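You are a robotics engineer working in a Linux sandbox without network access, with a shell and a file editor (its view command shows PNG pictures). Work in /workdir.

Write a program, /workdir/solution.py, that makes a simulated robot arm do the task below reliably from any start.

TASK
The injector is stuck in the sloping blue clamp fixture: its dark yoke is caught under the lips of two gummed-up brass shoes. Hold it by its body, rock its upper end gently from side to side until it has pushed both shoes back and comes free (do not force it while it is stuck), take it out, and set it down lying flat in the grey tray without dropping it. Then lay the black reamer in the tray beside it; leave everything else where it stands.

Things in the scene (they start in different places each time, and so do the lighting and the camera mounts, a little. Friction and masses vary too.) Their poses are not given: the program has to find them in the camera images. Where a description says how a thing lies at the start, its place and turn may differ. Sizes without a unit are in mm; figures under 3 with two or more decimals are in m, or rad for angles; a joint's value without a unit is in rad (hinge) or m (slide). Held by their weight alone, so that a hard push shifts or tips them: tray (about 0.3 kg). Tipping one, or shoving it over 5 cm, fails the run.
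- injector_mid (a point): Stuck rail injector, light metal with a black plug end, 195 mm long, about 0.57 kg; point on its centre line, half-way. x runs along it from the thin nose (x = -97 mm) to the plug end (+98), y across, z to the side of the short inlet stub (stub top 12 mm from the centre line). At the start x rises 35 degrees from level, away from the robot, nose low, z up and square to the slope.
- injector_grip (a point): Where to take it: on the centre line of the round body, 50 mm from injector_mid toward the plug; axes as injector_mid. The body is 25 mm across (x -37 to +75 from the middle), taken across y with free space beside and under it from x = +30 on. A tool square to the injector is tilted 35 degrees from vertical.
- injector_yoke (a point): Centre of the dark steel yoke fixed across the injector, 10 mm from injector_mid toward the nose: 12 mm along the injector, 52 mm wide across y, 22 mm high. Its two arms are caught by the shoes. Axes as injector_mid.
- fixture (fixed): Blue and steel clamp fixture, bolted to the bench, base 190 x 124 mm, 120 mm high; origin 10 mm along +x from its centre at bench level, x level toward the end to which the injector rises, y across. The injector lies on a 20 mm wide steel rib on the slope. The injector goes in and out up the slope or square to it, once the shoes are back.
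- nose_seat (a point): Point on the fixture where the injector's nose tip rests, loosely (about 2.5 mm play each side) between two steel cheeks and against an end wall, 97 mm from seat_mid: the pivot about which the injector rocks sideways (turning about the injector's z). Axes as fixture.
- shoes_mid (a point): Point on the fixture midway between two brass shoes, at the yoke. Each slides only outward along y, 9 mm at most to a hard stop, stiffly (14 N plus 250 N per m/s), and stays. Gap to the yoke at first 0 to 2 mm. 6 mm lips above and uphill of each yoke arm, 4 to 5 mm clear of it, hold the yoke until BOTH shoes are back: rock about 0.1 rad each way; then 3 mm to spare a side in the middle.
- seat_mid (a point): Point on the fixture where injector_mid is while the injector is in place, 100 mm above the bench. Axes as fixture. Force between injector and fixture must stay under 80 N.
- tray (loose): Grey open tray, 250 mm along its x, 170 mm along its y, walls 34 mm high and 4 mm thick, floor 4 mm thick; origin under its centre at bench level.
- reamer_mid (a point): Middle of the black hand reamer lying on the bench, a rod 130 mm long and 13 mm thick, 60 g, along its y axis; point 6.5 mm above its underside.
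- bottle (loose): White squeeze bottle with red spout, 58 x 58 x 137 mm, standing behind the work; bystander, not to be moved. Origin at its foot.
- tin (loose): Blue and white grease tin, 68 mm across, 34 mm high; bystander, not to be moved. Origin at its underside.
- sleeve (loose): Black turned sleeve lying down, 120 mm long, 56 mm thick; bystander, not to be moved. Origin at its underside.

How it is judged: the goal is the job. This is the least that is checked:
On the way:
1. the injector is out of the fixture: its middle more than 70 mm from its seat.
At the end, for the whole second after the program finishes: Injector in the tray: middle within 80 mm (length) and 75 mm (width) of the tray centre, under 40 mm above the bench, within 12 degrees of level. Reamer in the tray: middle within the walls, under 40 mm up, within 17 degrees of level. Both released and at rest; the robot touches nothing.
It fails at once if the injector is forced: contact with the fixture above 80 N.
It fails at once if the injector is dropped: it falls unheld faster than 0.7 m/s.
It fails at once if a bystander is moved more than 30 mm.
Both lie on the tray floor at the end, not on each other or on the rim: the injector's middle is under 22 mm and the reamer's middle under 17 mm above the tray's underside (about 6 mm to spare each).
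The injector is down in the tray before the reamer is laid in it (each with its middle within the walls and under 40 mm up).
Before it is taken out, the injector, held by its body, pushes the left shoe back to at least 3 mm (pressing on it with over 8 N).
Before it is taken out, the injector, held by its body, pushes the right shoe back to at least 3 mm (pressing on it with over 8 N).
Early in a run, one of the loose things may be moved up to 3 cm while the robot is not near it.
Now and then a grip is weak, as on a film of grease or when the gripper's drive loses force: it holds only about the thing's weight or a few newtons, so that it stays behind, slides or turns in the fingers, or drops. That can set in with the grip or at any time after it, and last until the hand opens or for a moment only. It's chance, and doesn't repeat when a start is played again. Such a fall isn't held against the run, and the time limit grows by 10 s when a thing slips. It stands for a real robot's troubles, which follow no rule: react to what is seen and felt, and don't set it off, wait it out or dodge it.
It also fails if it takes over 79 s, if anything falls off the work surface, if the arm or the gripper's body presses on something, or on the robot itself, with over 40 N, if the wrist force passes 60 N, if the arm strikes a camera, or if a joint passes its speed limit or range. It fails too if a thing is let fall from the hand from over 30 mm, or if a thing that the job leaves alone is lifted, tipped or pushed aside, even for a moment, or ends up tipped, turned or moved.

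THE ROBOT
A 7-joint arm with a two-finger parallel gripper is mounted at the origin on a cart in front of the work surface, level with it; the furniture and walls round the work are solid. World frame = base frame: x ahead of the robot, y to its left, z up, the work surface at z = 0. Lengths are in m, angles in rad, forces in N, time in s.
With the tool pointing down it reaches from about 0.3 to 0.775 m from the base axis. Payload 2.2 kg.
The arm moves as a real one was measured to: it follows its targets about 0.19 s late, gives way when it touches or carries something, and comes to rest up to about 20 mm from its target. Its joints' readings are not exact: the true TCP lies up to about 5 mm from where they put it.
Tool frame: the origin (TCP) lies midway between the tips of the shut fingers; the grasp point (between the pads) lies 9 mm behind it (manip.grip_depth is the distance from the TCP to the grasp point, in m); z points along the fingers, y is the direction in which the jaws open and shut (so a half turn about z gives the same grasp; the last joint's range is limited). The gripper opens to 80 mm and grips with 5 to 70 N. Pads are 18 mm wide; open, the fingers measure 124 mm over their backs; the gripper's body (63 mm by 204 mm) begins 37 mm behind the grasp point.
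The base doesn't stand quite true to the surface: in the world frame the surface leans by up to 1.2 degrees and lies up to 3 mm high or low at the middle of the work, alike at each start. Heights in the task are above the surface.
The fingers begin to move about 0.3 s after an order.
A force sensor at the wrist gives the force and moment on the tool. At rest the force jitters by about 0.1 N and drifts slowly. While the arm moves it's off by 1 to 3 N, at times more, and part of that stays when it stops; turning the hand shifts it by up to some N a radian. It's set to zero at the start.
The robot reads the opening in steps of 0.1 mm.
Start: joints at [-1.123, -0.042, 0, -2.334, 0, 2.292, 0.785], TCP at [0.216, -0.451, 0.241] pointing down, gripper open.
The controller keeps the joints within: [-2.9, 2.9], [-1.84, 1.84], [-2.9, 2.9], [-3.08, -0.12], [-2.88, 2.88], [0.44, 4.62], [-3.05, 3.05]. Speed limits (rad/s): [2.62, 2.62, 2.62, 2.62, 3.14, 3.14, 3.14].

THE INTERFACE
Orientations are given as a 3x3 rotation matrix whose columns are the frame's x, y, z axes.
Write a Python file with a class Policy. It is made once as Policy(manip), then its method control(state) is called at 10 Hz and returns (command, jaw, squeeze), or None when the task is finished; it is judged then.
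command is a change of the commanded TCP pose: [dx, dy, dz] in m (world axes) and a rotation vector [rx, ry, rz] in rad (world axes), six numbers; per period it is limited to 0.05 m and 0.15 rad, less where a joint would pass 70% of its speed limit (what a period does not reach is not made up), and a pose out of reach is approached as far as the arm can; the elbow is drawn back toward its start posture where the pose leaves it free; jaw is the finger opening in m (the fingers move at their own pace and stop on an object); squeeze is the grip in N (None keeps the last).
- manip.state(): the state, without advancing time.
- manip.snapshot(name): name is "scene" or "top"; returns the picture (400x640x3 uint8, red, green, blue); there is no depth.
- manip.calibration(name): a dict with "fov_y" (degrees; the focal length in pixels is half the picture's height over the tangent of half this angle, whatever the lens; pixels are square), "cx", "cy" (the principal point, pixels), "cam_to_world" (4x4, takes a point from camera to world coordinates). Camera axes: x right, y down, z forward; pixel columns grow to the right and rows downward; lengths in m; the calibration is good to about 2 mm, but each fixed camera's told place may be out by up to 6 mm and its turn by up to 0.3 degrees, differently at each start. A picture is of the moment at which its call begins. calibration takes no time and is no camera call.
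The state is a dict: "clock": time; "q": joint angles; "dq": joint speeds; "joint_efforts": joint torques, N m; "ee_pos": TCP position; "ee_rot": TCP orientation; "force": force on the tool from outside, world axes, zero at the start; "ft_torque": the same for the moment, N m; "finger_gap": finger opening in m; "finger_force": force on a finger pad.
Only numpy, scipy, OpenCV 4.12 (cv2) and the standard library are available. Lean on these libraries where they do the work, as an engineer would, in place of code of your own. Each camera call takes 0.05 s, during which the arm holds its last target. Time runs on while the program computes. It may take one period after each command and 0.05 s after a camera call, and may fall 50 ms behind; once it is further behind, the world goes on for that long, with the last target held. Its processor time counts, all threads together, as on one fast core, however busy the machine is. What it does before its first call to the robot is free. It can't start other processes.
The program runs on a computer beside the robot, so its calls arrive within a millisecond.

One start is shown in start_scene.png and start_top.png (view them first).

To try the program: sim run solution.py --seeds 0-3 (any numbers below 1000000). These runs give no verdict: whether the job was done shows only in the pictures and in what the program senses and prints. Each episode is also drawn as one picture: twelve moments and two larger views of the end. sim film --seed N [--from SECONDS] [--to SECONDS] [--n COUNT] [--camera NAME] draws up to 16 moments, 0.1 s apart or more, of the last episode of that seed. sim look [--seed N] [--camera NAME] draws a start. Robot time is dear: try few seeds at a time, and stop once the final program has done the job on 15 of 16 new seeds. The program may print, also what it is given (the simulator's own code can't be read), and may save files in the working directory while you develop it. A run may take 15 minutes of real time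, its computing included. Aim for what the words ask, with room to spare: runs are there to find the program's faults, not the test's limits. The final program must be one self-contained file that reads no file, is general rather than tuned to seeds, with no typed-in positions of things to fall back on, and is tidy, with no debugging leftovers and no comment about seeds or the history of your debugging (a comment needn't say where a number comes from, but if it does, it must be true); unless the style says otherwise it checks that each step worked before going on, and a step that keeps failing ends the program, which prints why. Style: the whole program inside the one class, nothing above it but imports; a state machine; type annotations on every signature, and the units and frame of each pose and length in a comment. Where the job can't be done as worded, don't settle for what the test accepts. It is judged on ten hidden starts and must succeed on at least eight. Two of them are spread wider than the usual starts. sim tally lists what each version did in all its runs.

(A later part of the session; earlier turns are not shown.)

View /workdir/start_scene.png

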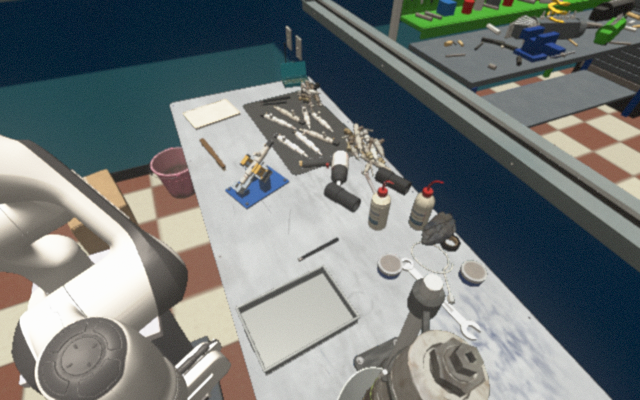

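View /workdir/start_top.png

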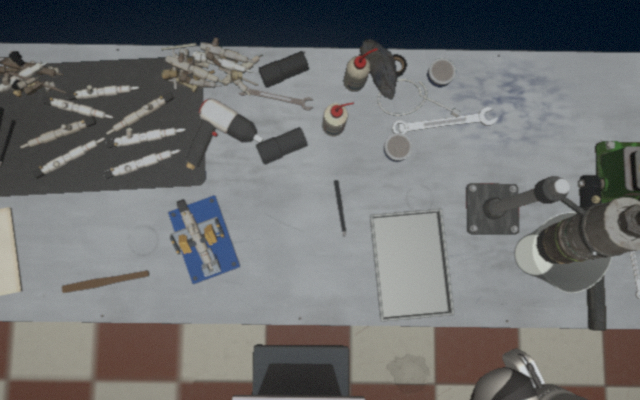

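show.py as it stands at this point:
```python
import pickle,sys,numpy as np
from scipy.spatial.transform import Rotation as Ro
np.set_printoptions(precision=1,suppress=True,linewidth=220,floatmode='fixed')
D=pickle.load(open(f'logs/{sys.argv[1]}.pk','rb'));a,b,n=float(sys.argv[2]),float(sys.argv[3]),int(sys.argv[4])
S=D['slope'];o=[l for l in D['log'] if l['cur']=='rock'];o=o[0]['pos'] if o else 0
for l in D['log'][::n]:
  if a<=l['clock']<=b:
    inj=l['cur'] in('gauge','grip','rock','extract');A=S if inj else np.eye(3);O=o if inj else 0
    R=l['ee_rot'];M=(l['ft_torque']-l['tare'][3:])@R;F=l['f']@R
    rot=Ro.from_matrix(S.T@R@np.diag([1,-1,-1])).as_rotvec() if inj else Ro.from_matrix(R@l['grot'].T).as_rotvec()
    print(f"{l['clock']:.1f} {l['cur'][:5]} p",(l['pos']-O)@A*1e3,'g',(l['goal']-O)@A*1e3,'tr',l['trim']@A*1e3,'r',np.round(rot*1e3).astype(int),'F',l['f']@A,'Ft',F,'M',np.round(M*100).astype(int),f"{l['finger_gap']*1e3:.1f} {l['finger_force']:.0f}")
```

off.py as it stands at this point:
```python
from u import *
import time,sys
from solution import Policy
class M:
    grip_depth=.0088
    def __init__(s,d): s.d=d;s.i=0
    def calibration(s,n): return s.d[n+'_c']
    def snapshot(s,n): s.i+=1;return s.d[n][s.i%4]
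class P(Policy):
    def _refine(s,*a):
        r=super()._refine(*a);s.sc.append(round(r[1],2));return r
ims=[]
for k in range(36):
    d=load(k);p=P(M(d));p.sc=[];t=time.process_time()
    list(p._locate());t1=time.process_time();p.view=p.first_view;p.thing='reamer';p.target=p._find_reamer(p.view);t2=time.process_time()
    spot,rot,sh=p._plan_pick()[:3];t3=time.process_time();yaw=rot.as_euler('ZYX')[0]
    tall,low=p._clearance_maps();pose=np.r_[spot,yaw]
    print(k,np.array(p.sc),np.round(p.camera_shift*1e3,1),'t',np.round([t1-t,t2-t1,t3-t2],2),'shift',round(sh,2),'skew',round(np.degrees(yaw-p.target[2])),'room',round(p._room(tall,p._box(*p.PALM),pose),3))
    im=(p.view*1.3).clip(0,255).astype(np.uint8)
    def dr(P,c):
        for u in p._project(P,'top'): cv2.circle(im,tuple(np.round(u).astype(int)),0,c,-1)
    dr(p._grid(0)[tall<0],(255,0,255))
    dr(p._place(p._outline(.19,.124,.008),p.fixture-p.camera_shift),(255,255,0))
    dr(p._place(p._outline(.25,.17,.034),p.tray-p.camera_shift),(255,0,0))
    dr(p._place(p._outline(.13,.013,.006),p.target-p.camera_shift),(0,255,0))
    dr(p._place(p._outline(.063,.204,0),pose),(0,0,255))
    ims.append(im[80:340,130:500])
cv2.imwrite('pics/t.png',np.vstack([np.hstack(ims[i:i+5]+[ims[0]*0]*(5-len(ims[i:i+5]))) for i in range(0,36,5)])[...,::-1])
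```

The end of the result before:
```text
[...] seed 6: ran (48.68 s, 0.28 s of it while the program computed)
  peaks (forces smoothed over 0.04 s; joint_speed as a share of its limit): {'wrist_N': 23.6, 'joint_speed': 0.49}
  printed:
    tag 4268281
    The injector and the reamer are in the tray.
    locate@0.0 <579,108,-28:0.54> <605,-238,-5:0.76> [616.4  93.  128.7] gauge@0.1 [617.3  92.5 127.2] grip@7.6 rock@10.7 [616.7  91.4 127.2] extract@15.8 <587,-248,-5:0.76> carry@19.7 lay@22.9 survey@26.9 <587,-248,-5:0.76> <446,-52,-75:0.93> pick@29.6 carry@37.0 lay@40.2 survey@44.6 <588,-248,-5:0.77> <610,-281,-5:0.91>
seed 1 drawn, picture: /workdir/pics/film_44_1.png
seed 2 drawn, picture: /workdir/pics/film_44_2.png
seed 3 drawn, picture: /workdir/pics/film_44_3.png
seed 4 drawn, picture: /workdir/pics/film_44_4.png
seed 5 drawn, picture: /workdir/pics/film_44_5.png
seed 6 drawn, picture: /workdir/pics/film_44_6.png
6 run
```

```bash
cd /workdir; python3 show.py 4459900 9.5 21 2 | cut -c1-150; cat > summ.py <<'E'
import pickle,sys,numpy as np,cv2,glob,os
from scipy.spatial.transform import Rotation as Ro
np.set_printoptions(precision=1,suppress=True,linewidth=220,floatmode='fixed')
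n=int(sys.argv[1]);ims=[]
for f in sorted(glob.glob('logs/*.pk'),key=os.path.getmtime)[-n:]:
    D=pickle.load(open(f,'rb'));L=D['log'];S=D['slope']
    r=[l for l in L if l['cur']=='rock'];y=[l['pos']@S[:,1]-.06*Ro.from_matrix(S.T@l['ee_rot']@np.diag([1,-1,-1])).as_rotvec()[2] for l in r]
    mx={}
    for l in L: mx[l['cur']]=max(mx.get(l['cur'],0),round(np.linalg.norm(l['f'])))
    e=[l for l in L if l['cur']=='extract']
    lays=[round(L[i-1]['pos'][2]*1e3,1) for i in range(1,len(L)) if L[i-1]['cur'] in('lay','pick') and L[i]['cur']!=L[i-1]['cur']]
    print(f[5:-3],'travel %.1f'%(np.ptp(y)*1e3 if y else 0),{k:v for k,v in mx.items()},'w',e[-1]['f'] if e else 0,'z',np.array(lays),'trim',round(max(np.linalg.norm(l['trim']) for l in L)*1e3),'q5',round(max(abs(l['q'][4]) for l in L),1),'q4',round(min(l['q'][3] for l in L),2))
    im=[p[2] for p in D['pics'] if p[1]=='top'][-1][80:340,130:510].copy();cv2.putText(im,f[5:-3],(5,15),0,.5,(255,255,0));ims.append(im)
ims+=[ims[0]*0]*(-len(ims)%4)
cv2.imwrite('pics/t.png',cv2.convertScaleAbs(cv2.resize(np.vstack([np.hstack(ims[i:i+4]) for i in range(0,len(ims),4)]),None,fx=1.25,fy=1.25),alpha=1.25)[...,::-1])
E
python3 summ.py 6
```

View /workdir/pics/t.png

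```text
9.7 grip p [-3.1  4.5  3.6] g [-0.6  2.7  1.2] tr [ 3.2 -1.7 -4.1] r [ 1 10 -9] F [ 0.5 -0.1 -0.2] Ft [0.5 0.1 0.2] M [-2  0  1] 62.0 0
9.9 grip p [-2.0  1.7 -0.1] g [-0.6  2.7  1.2] tr [ 3.8 -1.1 -3.2] r [-2 10 -7] F [-0.2 -0.0  0.0] Ft [-0.2  0.0 -0.0] M [-1  0  0] 62.0 0
10.1 grip p [-0.9  1.5 -0.3] g [-0.6  2.7  1.2] tr [ 3.8 -0.6 -2.6] r [-4  8 -5] F [-0.2  0.0 -0.1] Ft [-0.2 -0.0  0.1] M [-1  0  3] 62.0 0
10.3 grip p [-0.8  1.9 -0.3] g [-0.6  2.7  1.2] tr [ 3.9 -0.3 -1.9] r [-5  8 -3] F [-0.3  0.3 -0.1] Ft [-0.3 -0.3  0.1] M [0 2 1] 62.0 0
10.5 grip p [-0.7  1.9 -0.3] g [-0.6  2.7  1.2] tr [ 3.9  0.1 -1.2] r [-5  7 -2] F [-0.2  0.1 -0.1] Ft [-0.2 -0.1  0.1] M [0 1 1] 62.0 0
10.7 grip p [-0.6  1.8 -0.4] g [-0.6  2.7  1.2] tr [ 3.9  0.3 -0.8] r [-4  5 -1] F [0.0 0.0 0.0] Ft [0.0 0.0 0.0] M [0 0 0] 62.0 0
10.9 grip p [-0.6  1.8 -0.4] g [-0.6  2.7  1.2] tr [ 3.9  0.3 -0.8] r [-3  4 -1] F [-0.3  0.1 -0.0] Ft [-0.3 -0.1  0.0] M [-1  0  0] 62.0 0
11.1 grip p [-0.5  1.8 -0.4] g [-0.6  2.7  1.2] tr [ 3.9  0.3 -0.8] r [-3  4 -1] F [-0.1  0.1  0.0] Ft [-0.1 -0.1 -0.0] M [-2  1  1] 55.8 0
11.3 grip p [-0.4  1.8 -0.4] g [-0.6  1.9  1.2] tr [ 3.9  0.3 -0.8] r [-3  4  0] F [ 1.0 -2.7 -1.3] Ft [1.0 2.7 1.3] M [-72  32  -3] 36.3 3
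11.5 grip p [-0.0  0.0 -0.0] g [-0.6  1.9  1.2] tr [ 3.9  0.3 -0.8] r [-4  2  0] F [-0.9  1.1  0.7] Ft [-0.9 -1.1 -0.7] M [ 16 -12   2] 24.2 69
11.7 rock p [0.0 0.0 0.0] g [-0.9  6.9  1.1] tr [ 3.9  0.3 -0.8] r [-4  2  0] F [-1.5  0.3  0.1] Ft [-1.5 -0.3 -0.1] M [  2 -22   4] 24.2 69
11.9 rock p [-0.0  0.3 -0.0] g [-1.2 16.9  0.7] tr [ 3.9  0.3 -0.8] r [-5  0 -5] F [ 0.1 -4.4 -1.8] Ft [0.1 4.3 1.8] M [-88  15 -27] 24.3 69
12.1 rock p [-0.0  0.6  0.1] g [-1.3 26.9 -0.1] tr [ 3.9  0.3 -0.8] r [-10  -6  -7] F [ 0.3 -8.6 -2.2] Ft [0.4 8.6 2.3] M [-175   10  -39] 24.3 69
12.3 rock p [-0.0  1.3  0.1] g [-1.5 36.5 -0.7] tr [ 3.9  0.3 -0.8] r [-16 -13  -3] F [  0.3 -12.5  -2.1] Ft [ 0.3 12.5  2.3] M [-257    1  -61] 24.3 
12.5 rock p [-0.1  2.7  0.3] g [-1.6 43.4 -1.2] tr [ 3.9  0.3 -0.8] r [-26 -15   6] F [ -0.0 -16.0  -1.8] Ft [-0.2 15.9  2.2] M [-316   -2  -79] 24.3 
12.7 rock p [-0.1  5.6  0.2] g [-1.8 49.1 -1.8] tr [ 3.9  0.3 -0.8] r [-34 -14  19] F [ -0.2 -16.8  -1.9] Ft [-0.5 16.8  2.4] M [-341  -18  -90] 24.3 
12.9 rock p [ 0.0  9.0 -0.1] g [-2.3 54.5 -2.2] tr [ 3.9  0.3 -0.8] r [-40 -13  36] F [ -1.3 -17.3  -0.7] Ft [-1.9 17.2  1.4] M [-337  -48  -89] 24.3 
13.1 rock p [ 0.3 12.5 -0.4] g [-2.8 60.0 -2.2] tr [ 3.9  0.3 -0.8] r [-45 -11  57] F [ -1.5 -17.0   1.6] Ft [-2.4 17.0 -0.9] M [-336  -56  -87] 24.3 
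13.3 rock p [ 0.5 14.5 -0.4] g [-3.0 63.4 -2.4] tr [ 3.9  0.3 -0.8] r [-50 -11  83] F [ -0.1 -20.4  -0.3] Ft [-1.8 20.3  1.3] M [-409  -42  -97] 24.4 
13.5 rock p [ 0.5 14.7 -0.1] g [-3.1 53.4 -3.1] tr [ 3.9  0.3 -0.8] r [-55 -12  91] F [  0.8 -21.5  -2.5] Ft [-1.2 21.3  3.7] M [-420  -28  -63] 24.3 
13.7 rock p [ 0.5 14.4  0.1] g [-3.4 43.4 -3.7] tr [ 3.9  0.3 -0.8] r [-57 -11  93] F [ -0.5 -16.1  -1.8] Ft [-2.0 15.9  2.7] M [-309  -37  -42] 24.3 
13.9 rock p [ 0.4 14.1 -0.1] g [-3.8 33.4 -4.1] tr [ 3.9  0.3 -0.8] r [-57 -10  97] F [ -0.8 -11.0  -1.0] Ft [-1.8 10.8  1.6] M [-204  -36  -16] 24.3 
14.1 rock p [ 0.2 13.6 -0.5] g [-4.0 23.4 -3.3] tr [ 3.9  0.3 -0.8] r [-50  -7  96] F [-0.1 -4.1  6.4] Ft [-0.5  4.4 -6.2] M [-92 -26 -10] 24.3 69
14.3 rock p [-0.4 13.1 -0.6] g [-4.3 13.4 -1.8] tr [ 3.9  0.3 -0.8] r [-40  -4  93] F [-0.9 -0.1  8.4] Ft [-0.9  0.4 -8.4] M [-11 -29  -1] 24.2 69
14.5 rock p [-1.0 12.2 -0.5] g [-4.6  3.4 -0.2] tr [ 3.9  0.3 -0.8] r [-28  -3  89] F [-0.4  2.2  8.9] Ft [-0.2 -2.0 -9.0] M [ 50 -21   9] 24.2 68
14.7 rock p [-0.8  9.3 -0.4] g [-5.0 -6.6  1.0] tr [ 3.9  0.3 -0.8] r [-18  -4  78] F [-0.9  5.0  6.7] Ft [-0.5 -5.0 -6.8] M [ 91 -21  41] 24.2 68
14.9 rock p [-0.5  4.9 -0.1] g [ -5.2 -16.6   1.4] tr [ 3.9  0.3 -0.8] r [-6 -9 52] F [0.3 5.7 1.8] Ft [ 0.6 -5.6 -1.8] M [112  -5  66] 24.2 68
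15.1 rock p [-0.3  0.1  0.3] g [ -5.1 -26.6   1.0] tr [ 3.9  0.3 -0.8] r [  8 -14  21] F [ 1.1  5.9 -1.7] Ft [ 1.2 -5.8  1.8] M [112  26  77] 24.2 68
15.3 rock p [-0.2 -4.8  0.2] g [ -5.1 -36.5   1.1] tr [ 3.9  0.3 -0.8] r [ 19 -17 -15] F [ 1.0 11.7  4.9] Ft [  0.9 -11.8  -4.6] M [233  -7  62] 24.2 
15.5 rock p [-0.2 -6.3  0.2] g [ -5.0 -45.1   1.8] tr [ 3.9  0.3 -0.8] r [ 27 -13 -39] F [ 1.1 14.5  4.9] Ft [  0.6 -14.7  -4.5] M [275  -2  67] 24.2 
15.7 rock p [-0.3 -8.3  0.2] g [ -5.0 -51.1   2.9] tr [ 3.9  0.3 -0.8] r [ 39 -13 -60] F [ 1.2 16.8  5.9] Ft [  0.3 -17.1  -5.3] M [331 -14  80] 24.2 
15.9 rock p [ -0.3 -10.8   0.4] g [ -4.9 -56.8   3.2] tr [ 3.9  0.3 -0.8] r [ 48 -13 -76] F [ 1.3 17.0  2.2] Ft [  0.0 -17.1  -1.3] M [332 -20  87] 24
16.1 rock p [ -0.4 -14.5   0.1] g [ -5.0 -62.0   3.4] tr [ 3.9  0.3 -0.8] r [ 52 -13 -94] F [ 0.5 17.4  2.1] Ft [ -1.1 -17.4  -1.2] M [343 -31  93] 24
16.3 rock p [ -0.6 -18.3  -0.2] g [ -5.1 -66.7   3.6] tr [ 3.9  0.3 -0.8] r [  55  -11 -118] F [ 0.5 18.1  1.8] Ft [ -1.6 -18.2  -0.8] M [350 -42  95]
16.5 rock p [ -1.0 -21.7  -0.5] g [ -5.2 -70.0   4.2] tr [ 3.9  0.3 -0.8] r [  59  -10 -141] F [ 0.3 21.5  6.1] Ft [ -2.7 -21.6  -4.9] M [414 -62  70]
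16.7 rock p [ -1.0 -21.9  -0.6] g [ -5.3 -71.7   5.5] tr [ 3.9  0.3 -0.8] r [  63   -7 -148] F [ 0.5 22.3  8.0] Ft [ -2.7 -22.6  -6.6] M [432 -65  30]
16.9 extra p [ -1.0 -22.0  -0.7] g [ -5.5 -57.7   7.1] tr [ 3.9  0.3 -0.8] r [  66   -5 -148] F [ 0.0 22.9  8.9] Ft [ -3.4 -23.2  -7.3] M [432 -78  29
17.1 extra p [ -0.9 -21.6  -0.8] g [ -6.0 -43.7   8.6] tr [ 3.9  0.3 -0.8] r [  69   -7 -148] F [-1.3 17.5  8.1] Ft [ -3.9 -17.7  -6.9] M [323 -90  28
17.3 extra p [ -0.9 -20.9  -0.7] g [ -6.1 -29.7   9.0] tr [ 3.9  0.3 -0.8] r [  61   -7 -145] F [1.7 8.1 1.0] Ft [ 0.5 -8.4 -0.4] M [167   3  28] 24.1
17.5 extra p [ -0.8 -20.2  -0.5] g [ -5.8 -15.7   8.5] tr [ 3.9  0.3 -0.8] r [  44  -10 -140] F [ 2.3  2.2 -2.2] Ft [ 2.0 -2.4  2.4] M [42 36 22] 24.1
17.7 extra p [ -0.6 -18.2  -0.2] g [-5.5 -1.9  7.9] tr [ 3.9  0.3 -0.8] r [  26  -14 -131] F [ 2.3 -1.4 -1.9] Ft [2.4 1.1 1.9] M [-30  35 -11] 24.1 69
17.9 extra p [ -0.2 -14.4  -0.2] g [-5.5 -1.9  7.9] tr [ 3.9  0.3 -0.8] r [  12  -16 -111] F [-0.2 -3.0 -0.4] Ft [0.2 3.0 0.3] M [-71   8 -40] 24.2 70
18.1 extra p [ -0.1 -12.8  -0.2] g [-0.1 -1.9 -0.2] tr [-1.5  4.7  7.2] r [   6  -14 -100] F [ 0.2 -3.4 -0.2] Ft [0.5 3.3 0.2] M [-75   5 -40] 24.2 70
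18.3 extra p [  0.1 -10.1  -0.1] g [-0.1 -1.9 -0.2] tr [-1.5  4.7  7.2] r [  7 -16 -61] F [-0.3 -0.6  1.1] Ft [-0.2  0.6 -1.1] M [-21  -2   4] 24.1 69
18.5 extra p [ 0.2 -2.9 -0.0] g [-0.1 -1.9  0.4] tr [-1.7  6.0  7.1] r [ 10 -13 -11] F [-0.1 -0.6  1.0] Ft [-0.1  0.6 -1.0] M [-33  -3 -13] 24.1 69
18.8 extra p [ 0.2 -1.4 -0.0] g [-0.1 -1.9  4.3] tr [-1.8  5.4  7.1] r [  9 -10   1] F [ 0.1 -1.1  0.1] Ft [ 0.1  1.1 -0.2] M [-27   5  -6] 24.1 69
19.0 extra p [ 0.2 -1.0  0.1] g [-0.1 -1.9 10.4] tr [-2.0  5.0  7.9] r [ 9 -9  2] F [ 0.2 -1.1 -2.5] Ft [0.2 1.1 2.5] M [-25  12 -11] 24.1 69
19.2 extra p [0.2 0.5 1.5] g [-0.1 -1.9 15.7] tr [-2.1  4.0 10.7] r [10 -9  5] F [ 0.4 -0.2 -5.3] Ft [0.4 0.3 5.3] M [-15  31  -9] 24.1 69
19.4 extra p [0.1 1.0 6.4] g [-0.1 -1.9 17.8] tr [-2.1  2.6 13.9] r [10 -8 14] F [ 0.4  0.4 -5.1] Ft [ 0.3 -0.4  5.1] M [-2 34  0] 24.1 69
19.6 extra p [ 0.0 -0.1 13.7] g [-0.1 -1.9 23.9] tr [-2.2  1.9 15.3] r [ 8 -6 12] F [ 0.0  0.2 -4.5] Ft [-0.0 -0.1  4.5] M [-2 31  0] 24.1 69
19.8 extra p [-3.2 -1.2 20.0] g [-0.1 -1.9 37.4] tr [-0.9  1.6 14.8] r [3 4 9] F [-3.6 -0.2 -4.7] Ft [-3.6  0.2  4.7] M [ -3 -45  -2] 24.1 69
20.0 extra p [-9.4 -1.8 28.3] g [-0.1 -1.9 48.2] tr [ 3.8  1.7 15.9] r [ 3 20  5] F [-3.6 -0.3 -4.8] Ft [-3.5  0.3  4.8] M [ -3 -49   0] 24.1 69
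20.2 extra p [-4.8 -1.7 40.8] g [-0.1 -1.9 49.8] tr [ 5.6  1.6 17.3] r [ 2 18  2] F [-2.3 -0.2 -4.1] Ft [-2.2  0.2  4.1] M [ -3 -41  -2] 24.1 69
20.4 extra p [-0.1 -0.5 51.1] g [-0.1 -1.9 49.8] tr [ 5.4  0.9 16.5] r [-1  6  2] F [-2.8 -0.2 -4.4] Ft [-2.8  0.2  4.4] M [  0 -41   0] 24.1 69
20.6 extra p [-0.5  0.3 53.5] g [-0.1 -1.9 49.8] tr [ 5.7 -0.0 14.7] r [-2  4  2] F [-3.1 -0.1 -4.7] Ft [-3.1  0.1  4.7] M [ -2 -45   0] 24.1 69
20.8 carry p [ 458.0 -216.6  165.1] g [ 461.1 -218.3  164.0] tr [-2.4 -1.0 14.3] r [ -1 -25   0] F [-0.0  0.1 -5.7] Ft [-3.2 -0.1  4.7] M [ -2 -46   0
21.0 carry p [ 458.4 -217.9  165.6] g [ 461.1 -218.3  167.8] tr [-1.7 -1.2 13.7] r [  5 -97   4] F [-0.3 -0.0 -6.2] Ft [-3.8 -0.0  5.0] M [  1 -42  -1
4452069 travel 22.4 {'locate': 0, 'gauge': 3, 'grip': 3, 'rock': 23, 'extract': 22, 'carry': 7, 'lay': 7, 'survey': 4, 'pick': 9} w [ 0.2 -0.1 -5.8] z [15.2  9.1 12.7] trim 19 q5 1.5 q4 -2.87
4440521 travel 23.5 {'locate': 0, 'gauge': 5, 'grip': 7, 'rock': 24, 'extract': 23, 'carry': 8, 'lay': 8, 'survey': 4, 'pick': 16} w [-0.0  0.1 -6.5] z [15.3  8.4 13.5] trim 17 q5 2.1 q4 -2.86
4459900 travel 22.8 {'locate': 0, 'gauge': 5, 'grip': 3, 'rock': 24, 'extract': 25, 'carry': 7, 'lay': 8, 'survey': 3, 'pick': 6} w [ 0.2 -0.1 -5.7] z [14.4  6.6 13.4] trim 18 q5 2.0 q4 -2.86
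4298798 travel 24.8 {'locate': 0, 'gauge': 5, 'grip': 5, 'rock': 25, 'extract': 24, 'carry': 7, 'lay': 7, 'survey': 3, 'pick': 11} w [ 0.7  0.2 -5.2] z [15.5  8.6 14.3] trim 18 q5 1.8 q4 -2.86
4188961 travel 22.3 {'locate': 0, 'gauge': 4, 'grip': 1, 'rock': 23, 'extract': 24, 'carry': 7, 'lay': 7, 'survey': 3, 'pick': 14} w [ 0.2  0.1 -4.9] z [15.4  8.2 14.6] trim 19 q5 1.6 q4 -2.86
4268281 travel 22.1 {'locate': 0, 'gauge': 4, 'grip': 5, 'rock': 22, 'extract': 24, 'carry': 7, 'lay': 7, 'survey': 6, 'pick': 26} w [ 0.1  0.5 -5.8] z [15.9  6.9 12.7] trim 18 q5 1.3 q4 -2.86
```

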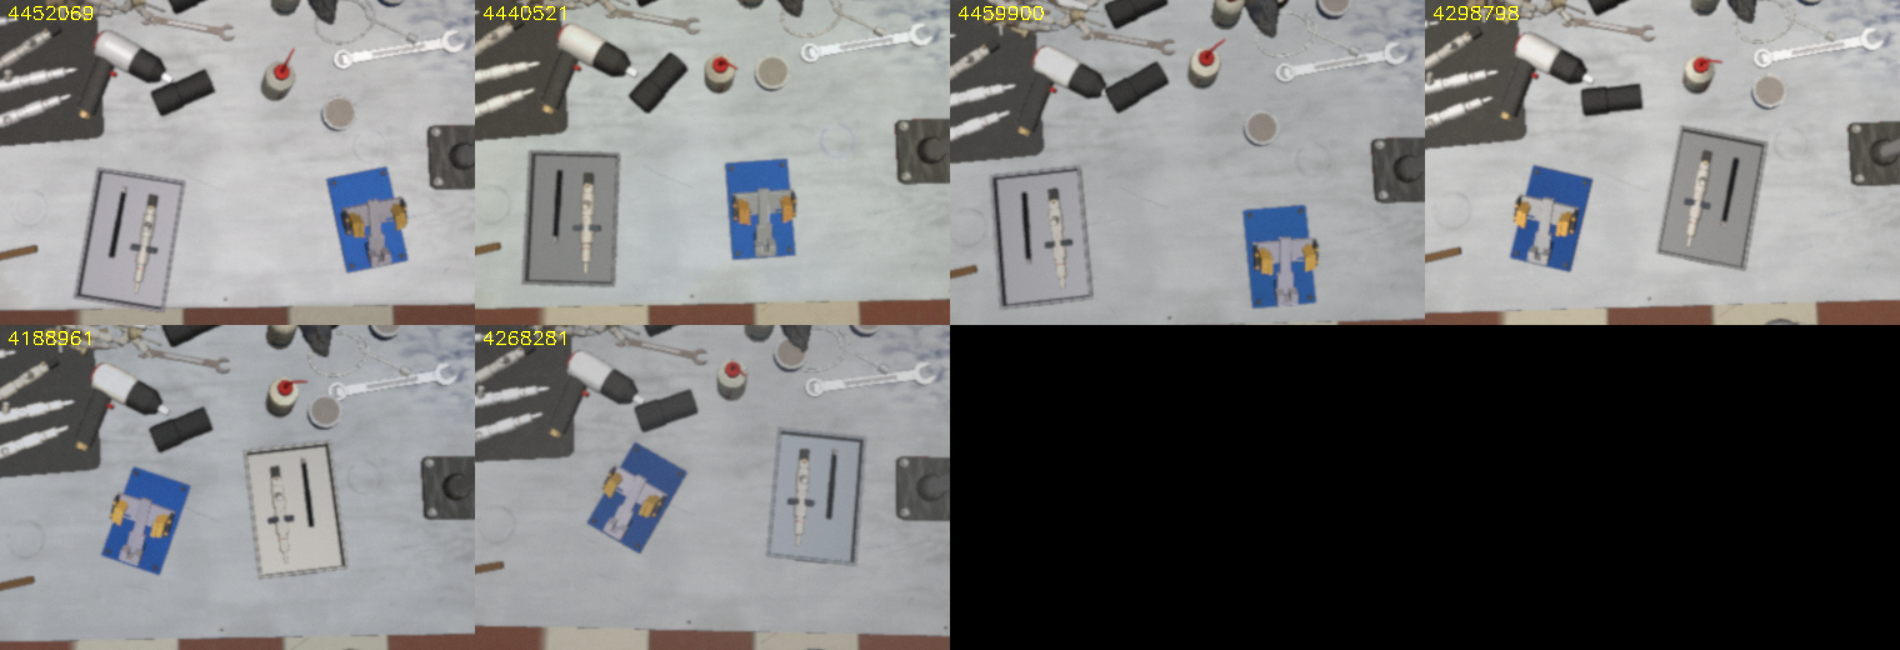

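```bash
cd /workdir; python3 show.py 4268281 34.6 37.6 1 | cut -c1-180;  python3 show.py 4440521 35.4 37.4 1 | cut -c1-180
```

```text
34.6 pick p [449.8 -47.9  29.3] g [446.5 -48.4  27.2] tr [-1.8  1.2  3.6] r [ -3   1 -13] F [ 0.5 -0.2  0.1] Ft [ 0.3 -0.5 -0.1] M [ 8 -1 -2] 43.0 0
34.7 pick p [449.1 -47.8  29.0] g [446.5 -48.4  25.4] tr [-2.3  1.1  4.1] r [ -2   1 -15] F [ 0.5 -0.2  0.0] Ft [ 0.3 -0.5 -0.0] M [10  1  0] 43.0 0
34.8 pick p [448.1 -47.8  28.5] g [446.5 -48.4  23.6] tr [-2.5  0.9  4.0] r [ -2   0 -15] F [ 0.6 -0.3 -0.3] Ft [ 0.4 -0.5  0.3] M [ 8  1 -2] 43.0 0
34.9 pick p [447.1 -47.9  28.0] g [446.5 -48.4  21.8] tr [-2.5  0.8  3.5] r [ -2   0 -14] F [ 0.3 -0.3 -0.1] Ft [ 0.3 -0.2  0.1] M [9 0 0] 43.0 0
35.0 pick p [446.3 -48.1  27.6] g [446.5 -48.4  20.0] tr [-2.4  0.8  2.9] r [ -2  -1 -12] F [ 0.5 -0.6  0.3] Ft [ 0.7 -0.3 -0.3] M [ 8  0 -1] 43.0 0
35.1 pick p [445.7 -48.2  27.2] g [446.5 -48.4  18.2] tr [-2.1  0.8  1.9] r [ -3  -1 -10] F [ 0.6 -0.1  0.3] Ft [ 0.2 -0.5 -0.3] M [9 0 0] 43.0 0
35.2 pick p [445.3 -48.3  26.3] g [446.5 -48.4  16.4] tr [-1.8  0.8  0.7] r [-3 -2 -8] F [ 0.6 -0.2  0.2] Ft [ 0.3 -0.6 -0.2] M [ 7  1 -1] 43.0 0
35.3 pick p [445.0 -48.2  24.6] g [446.5 -48.4  14.6] tr [-1.4  0.7 -0.3] r [-2 -3 -7] F [0.9 0.1 0.2] Ft [ 0.2 -0.9 -0.2] M [8 0 0] 43.0 0
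35.4 pick p [444.3 -48.1  22.1] g [446.5 -48.4  12.8] tr [-0.8  0.6 -1.0] r [-2 -3 -6] F [ 1.3 -0.2 -0.1] Ft [ 0.6 -1.2  0.1] M [8 0 0] 43.0 0
35.5 pick p [443.4 -47.9  19.1] g [446.5 -48.4  11.0] tr [-0.0  0.5 -1.4] r [-1 -2 -5] F [ 1.0 -0.2 -0.2] Ft [ 0.4 -0.9  0.2] M [ 7  0 -1] 43.0 0
35.6 pick p [442.4 -47.7  16.2] g [446.5 -48.4   9.2] tr [ 1.0  0.3 -1.6] r [ 0 -2 -4] F [ 0.6 -0.5  0.1] Ft [ 0.6 -0.5 -0.1] M [ 9  0 -2] 43.0 0
35.7 pick p [441.6 -47.6  13.7] g [446.5 -48.4   7.4] tr [ 2.2  0.1 -1.7] r [ 1 -1 -3] F [ 0.6 -0.3  0.0] Ft [ 0.5 -0.5 -0.0] M [ 5 -1 -1] 43.0 0
35.8 pick p [441.6 -47.7  11.7] g [446.5 -48.4   5.6] tr [ 3.3  0.0 -1.8] r [ 1  0 -3] F [ 0.6 -0.2 -0.3] Ft [ 0.3 -0.5  0.3] M [ 7  0 -1] 43.0 0
35.9 pick p [442.4 -47.8   9.9] g [446.5 -48.4   3.8] tr [ 4.0 -0.1 -2.0] r [ 1  0 -2] F [ 0.9 -0.6 -0.1] Ft [ 0.8 -0.7  0.1] M [10  0 -1] 43.0 0
36.0 pick p [443.6 -48.0   8.3] g [446.5 -48.4   2.0] tr [ 4.4 -0.2 -2.3] r [ 1  0 -2] F [ 0.5 -0.4  0.1] Ft [ 0.5 -0.4 -0.1] M [8 1 0] 43.0 0
36.1 pick p [444.6 -48.1   6.6] g [444.6 -48.1   8.1] tr [ 4.7 -0.2  0.5] r [ 1  0 -1] F [-11.0   0.8  23.5] Ft [ -3.7  10.4 -23.5] M [-165  -89  -14] 43.0 13
36.2 pick p [444.7 -48.2   6.8] g [443.7 -48.4   8.1] tr [ 5.1 -0.2 -1.7] r [ 1 -1  0] F [-3.3  0.1  6.8] Ft [-1.0  3.2 -6.8] M [-51 -27  -5] 43.0 3
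36.3 pick p [444.7 -48.2   6.9] g [442.8 -48.6   8.1] tr [ 5.5 -0.3 -3.9] r [ 1 -1  1] F [-3.1  0.0  4.3] Ft [-0.8  2.9 -4.3] M [-52 -28  -5] 43.0 2
36.4 pick p [444.7 -48.2   6.9] g [442.0 -48.8   8.1] tr [ 5.1 -0.2 -1.6] r [ 1 -1  1] F [-3.1  0.3  4.1] Ft [-1.1  2.9 -4.1] M [-54 -32  -8] 43.0 2
36.5 pick p [444.9 -48.2   6.9] g [442.0 -48.8   8.1] tr [ 4.6 -0.3 -1.2] r [ 1 -1  0] F [ 0.4 -0.2  0.0] Ft [ 0.3 -0.3 -0.0] M [ 9  1 -2] 36.8 0
36.6 pick p [444.9 -48.6   6.9] g [442.0 -48.8   8.1] tr [ 4.2 -0.3 -1.7] r [ 1 -1 -1] F [ 0.6 -0.0  0.2] Ft [ 0.2 -0.6 -0.2] M [ 9  1 -2] 27.3 0
36.7 pick p [444.8 -48.9   6.9] g [442.0 -48.8   8.1] tr [ 3.4 -0.2 -1.2] r [ 1 -1 -1] F [ 0.6 -0.4  0.2] Ft [ 0.5 -0.4 -0.2] M [12  3  0] 17.4 0
36.8 pick p [444.9 -49.1   6.9] g [442.0 -48.8   8.1] tr [ 2.7 -0.1 -0.7] r [ 1 -1 -1] F [ 0.5 -0.0  2.4] Ft [ 0.1 -0.5 -2.4] M [13 -3 -2] 10.8 30
36.9 pick p [444.9 -49.1   6.9] g [442.0 -48.8   8.1] tr [ 2.1 -0.1 -0.6] r [ 1 -1 -1] F [ 0.0 -0.2  2.1] Ft [ 0.2  0.0 -2.1] M [ 1 -2 -1] 10.8 30
37.0 carry p [444.9 -49.1   6.9] g [442.0 -48.8  12.6] tr [ 1.5 -0.1 -0.3] r [ 1 -1 -1] F [-0.3 -0.3  3.1] Ft [ 0.2  0.3 -3.1] M [-7 -6  0] 10.8 30
37.1 carry p [444.9 -49.1   6.9] g [442.0 -48.8  25.5] tr [0.8 0.0 0.1] r [ 0 -1 -1] F [-0.4 -0.5  3.5] Ft [ 0.4  0.5 -3.5] M [-8 -7  0] 10.8 30
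37.2 carry p [445.0 -49.1   6.9] g [442.0 -48.8  45.6] tr [0.8 0.0 0.1] r [ 1 -1 -1] F [ 0.7 -0.2 -0.7] Ft [ 0.4 -0.6  0.7] M [ 7  0 -3] 10.8 30
37.3 carry p [446.2 -49.4   8.8] g [442.0 -48.8  71.0] tr [0.8 0.0 0.1] r [ 1 -5 -1] F [ 0.3 -0.4 -1.9] Ft [ 0.5 -0.2  1.9] M [ 3 -4  0] 10.8 30
37.4 carry p [448.9 -50.5  16.4] g [442.0 -48.8  99.1] tr [0.8 0.0 0.1] r [ -1 -12  -1] F [ 0.6 -1.2 -2.3] Ft [ 1.3 -0.3  2.3] M [ 9 -1 -3] 10.8 30
37.5 carry p [451.7 -52.2  32.1] g [442.0 -48.8 127.2] tr [0.8 0.0 0.1] r [-3 -9 -1] F [ 0.3 -0.2 -2.7] Ft [ 0.3 -0.2  2.7] M [ 6  1 -3] 10.8 30
35.5 pick p [514.4  78.3  18.1] g [515.7  79.0  12.8] tr [-1.9  1.8 -2.7] r [ 1  0 12] F [-0.0  0.5  0.5] Ft [ 0.3 -0.4 -0.5] M [-3 -1 -1] 43.0 0
35.6 pick p [513.9  78.4  16.4] g [515.7  79.0  11.0] tr [-1.4  1.9 -2.7] r [ 1  0 10] F [-0.5  0.5  0.1] Ft [-0.1 -0.7 -0.1] M [-4  1  0] 43.0 0
35.7 pick p [513.5  78.5  14.7] g [515.7  79.0   9.2] tr [-0.9  2.0 -2.8] r [0 0 9] F [-0.2  0.3  0.5] Ft [ 0.0 -0.4 -0.5] M [-3 -1 -1] 43.0 0
35.8 pick p [513.1  78.5  13.1] g [515.7  79.0   7.4] tr [-0.3  2.1 -2.9] r [0 0 7] F [-0.2  0.2  0.4] Ft [-0.1 -0.3 -0.4] M [-4  1 -1] 43.0 0
35.9 pick p [512.7  78.5  11.5] g [515.7  79.0   5.6] tr [ 0.5  2.3 -3.0] r [0 0 6] F [-0.2  0.8  0.1] Ft [ 0.4 -0.7 -0.1] M [-4  1  0] 43.0 0
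36.0 pick p [512.3  78.4   9.8] g [515.7  79.0   3.8] tr [ 1.3  2.4 -3.1] r [0 0 5] F [-0.8  0.7  0.4] Ft [-0.1 -1.1 -0.4] M [-4  0 -1] 43.0 0
36.1 pick p [512.2  78.4   8.2] g [512.2  78.4   9.7] tr [ 2.1  2.5 -0.3] r [-1  0  4] F [-7.3  0.1 14.4] Ft [ -5.6  -4.8 -14.4] M [  46 -127   15] 43.0 8
36.2 pick p [512.3  78.5   8.3] g [511.7  79.0   9.7] tr [ 2.8  2.6 -2.5] r [-1  0  1] F [-3.6  0.4  6.0] Ft [-2.5 -2.6 -6.0] M [ 16 -53   7] 43.0 3
36.3 pick p [512.3  78.5   8.4] g [511.3  79.4   9.7] tr [ 3.5  2.8 -4.6] r [-1 -1  0] F [-2.8  0.3  2.9] Ft [-1.9 -2.0 -2.9] M [ 15 -42   6] 43.0 2
36.4 pick p [512.3  78.5   8.3] g [511.0  79.8   9.7] tr [ 2.9  2.6 -2.3] r [-1 -1  0] F [-2.5  0.0  3.2] Ft [-1.9 -1.6 -3.2] M [  9 -42   6] 43.0 2
36.5 pick p [512.5  78.4   8.4] g [511.0  79.8   9.7] tr [ 2.5  2.8 -1.9] r [-1 -1  0] F [-0.3  0.5 -0.1] Ft [ 0.0 -0.6  0.1] M [-5  0 -1] 36.8 0
36.6 pick p [512.4  79.1   8.4] g [511.0  79.8   9.7] tr [ 2.5  3.0 -2.4] r [ 0 -1  1] F [-0.5  0.4 -0.1] Ft [-0.1 -0.6  0.1] M [-4 -1 -1] 27.3 0
36.7 pick p [512.3  79.7   8.4] g [511.0  79.8   9.7] tr [ 2.1  2.8 -1.9] r [ 0 -1  2] F [-0.2  0.4  0.3] Ft [ 0.0 -0.4 -0.3] M [-9  0 -2] 17.4 0
36.8 pick p [512.2  80.1   8.4] g [511.0  79.8   9.7] tr [ 1.8  2.7 -1.4] r [ 0 -1  2] F [-0.3  0.2  1.1] Ft [-0.1 -0.3 -1.1] M [-12  -4   0] 10.8 30
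36.9 pick p [512.2  80.2   8.4] g [511.0  79.8   9.7] tr [ 1.6  2.7 -1.3] r [ 0 -1  2] F [-0.4  0.4  0.7] Ft [-0.1 -0.6 -0.7] M [-2  1  0] 10.8 30
37.0 carry p [512.2  80.2   8.4] g [511.0  79.8  14.1] tr [ 1.3  2.6 -1.0] r [ 0 -1  2] F [-0.5  0.4  1.3] Ft [-0.1 -0.6 -1.3] M [ 0 -3 -1] 10.8 30
37.1 carry p [512.2  80.2   8.4] g [511.0  79.8  26.9] tr [ 1.0  2.5 -0.6] r [ 0 -1  2] F [-0.8  0.4  1.9] Ft [-0.4 -0.9 -1.9] M [ 2 -7 -2] 10.8 30
37.2 carry p [512.3  80.2   8.5] g [511.0  79.8  46.9] tr [ 1.0  2.5 -0.6] r [ 0 -1  1] F [-0.6  0.7 -0.9] Ft [ 0.0 -0.9  0.9] M [-3 -2  0] 10.8 30
37.3 carry p [513.7  80.3  10.7] g [511.0  79.8  72.0] tr [ 1.0  2.5 -0.6] r [ 0 -5  1] F [-1.1  0.6 -1.7] Ft [-0.4 -1.2  1.7] M [ 0 -7  0] 10.8 30
37.4 carry p [517.5  81.1  19.0] g [511.0  79.8  99.9] tr [ 1.0  2.5 -0.6] r [  1 -15   1] F [ 0.1  2.2 -1.5] Ft [ 1.4 -1.6  1.5] M [-4 -1 -1] 10.8 30
```

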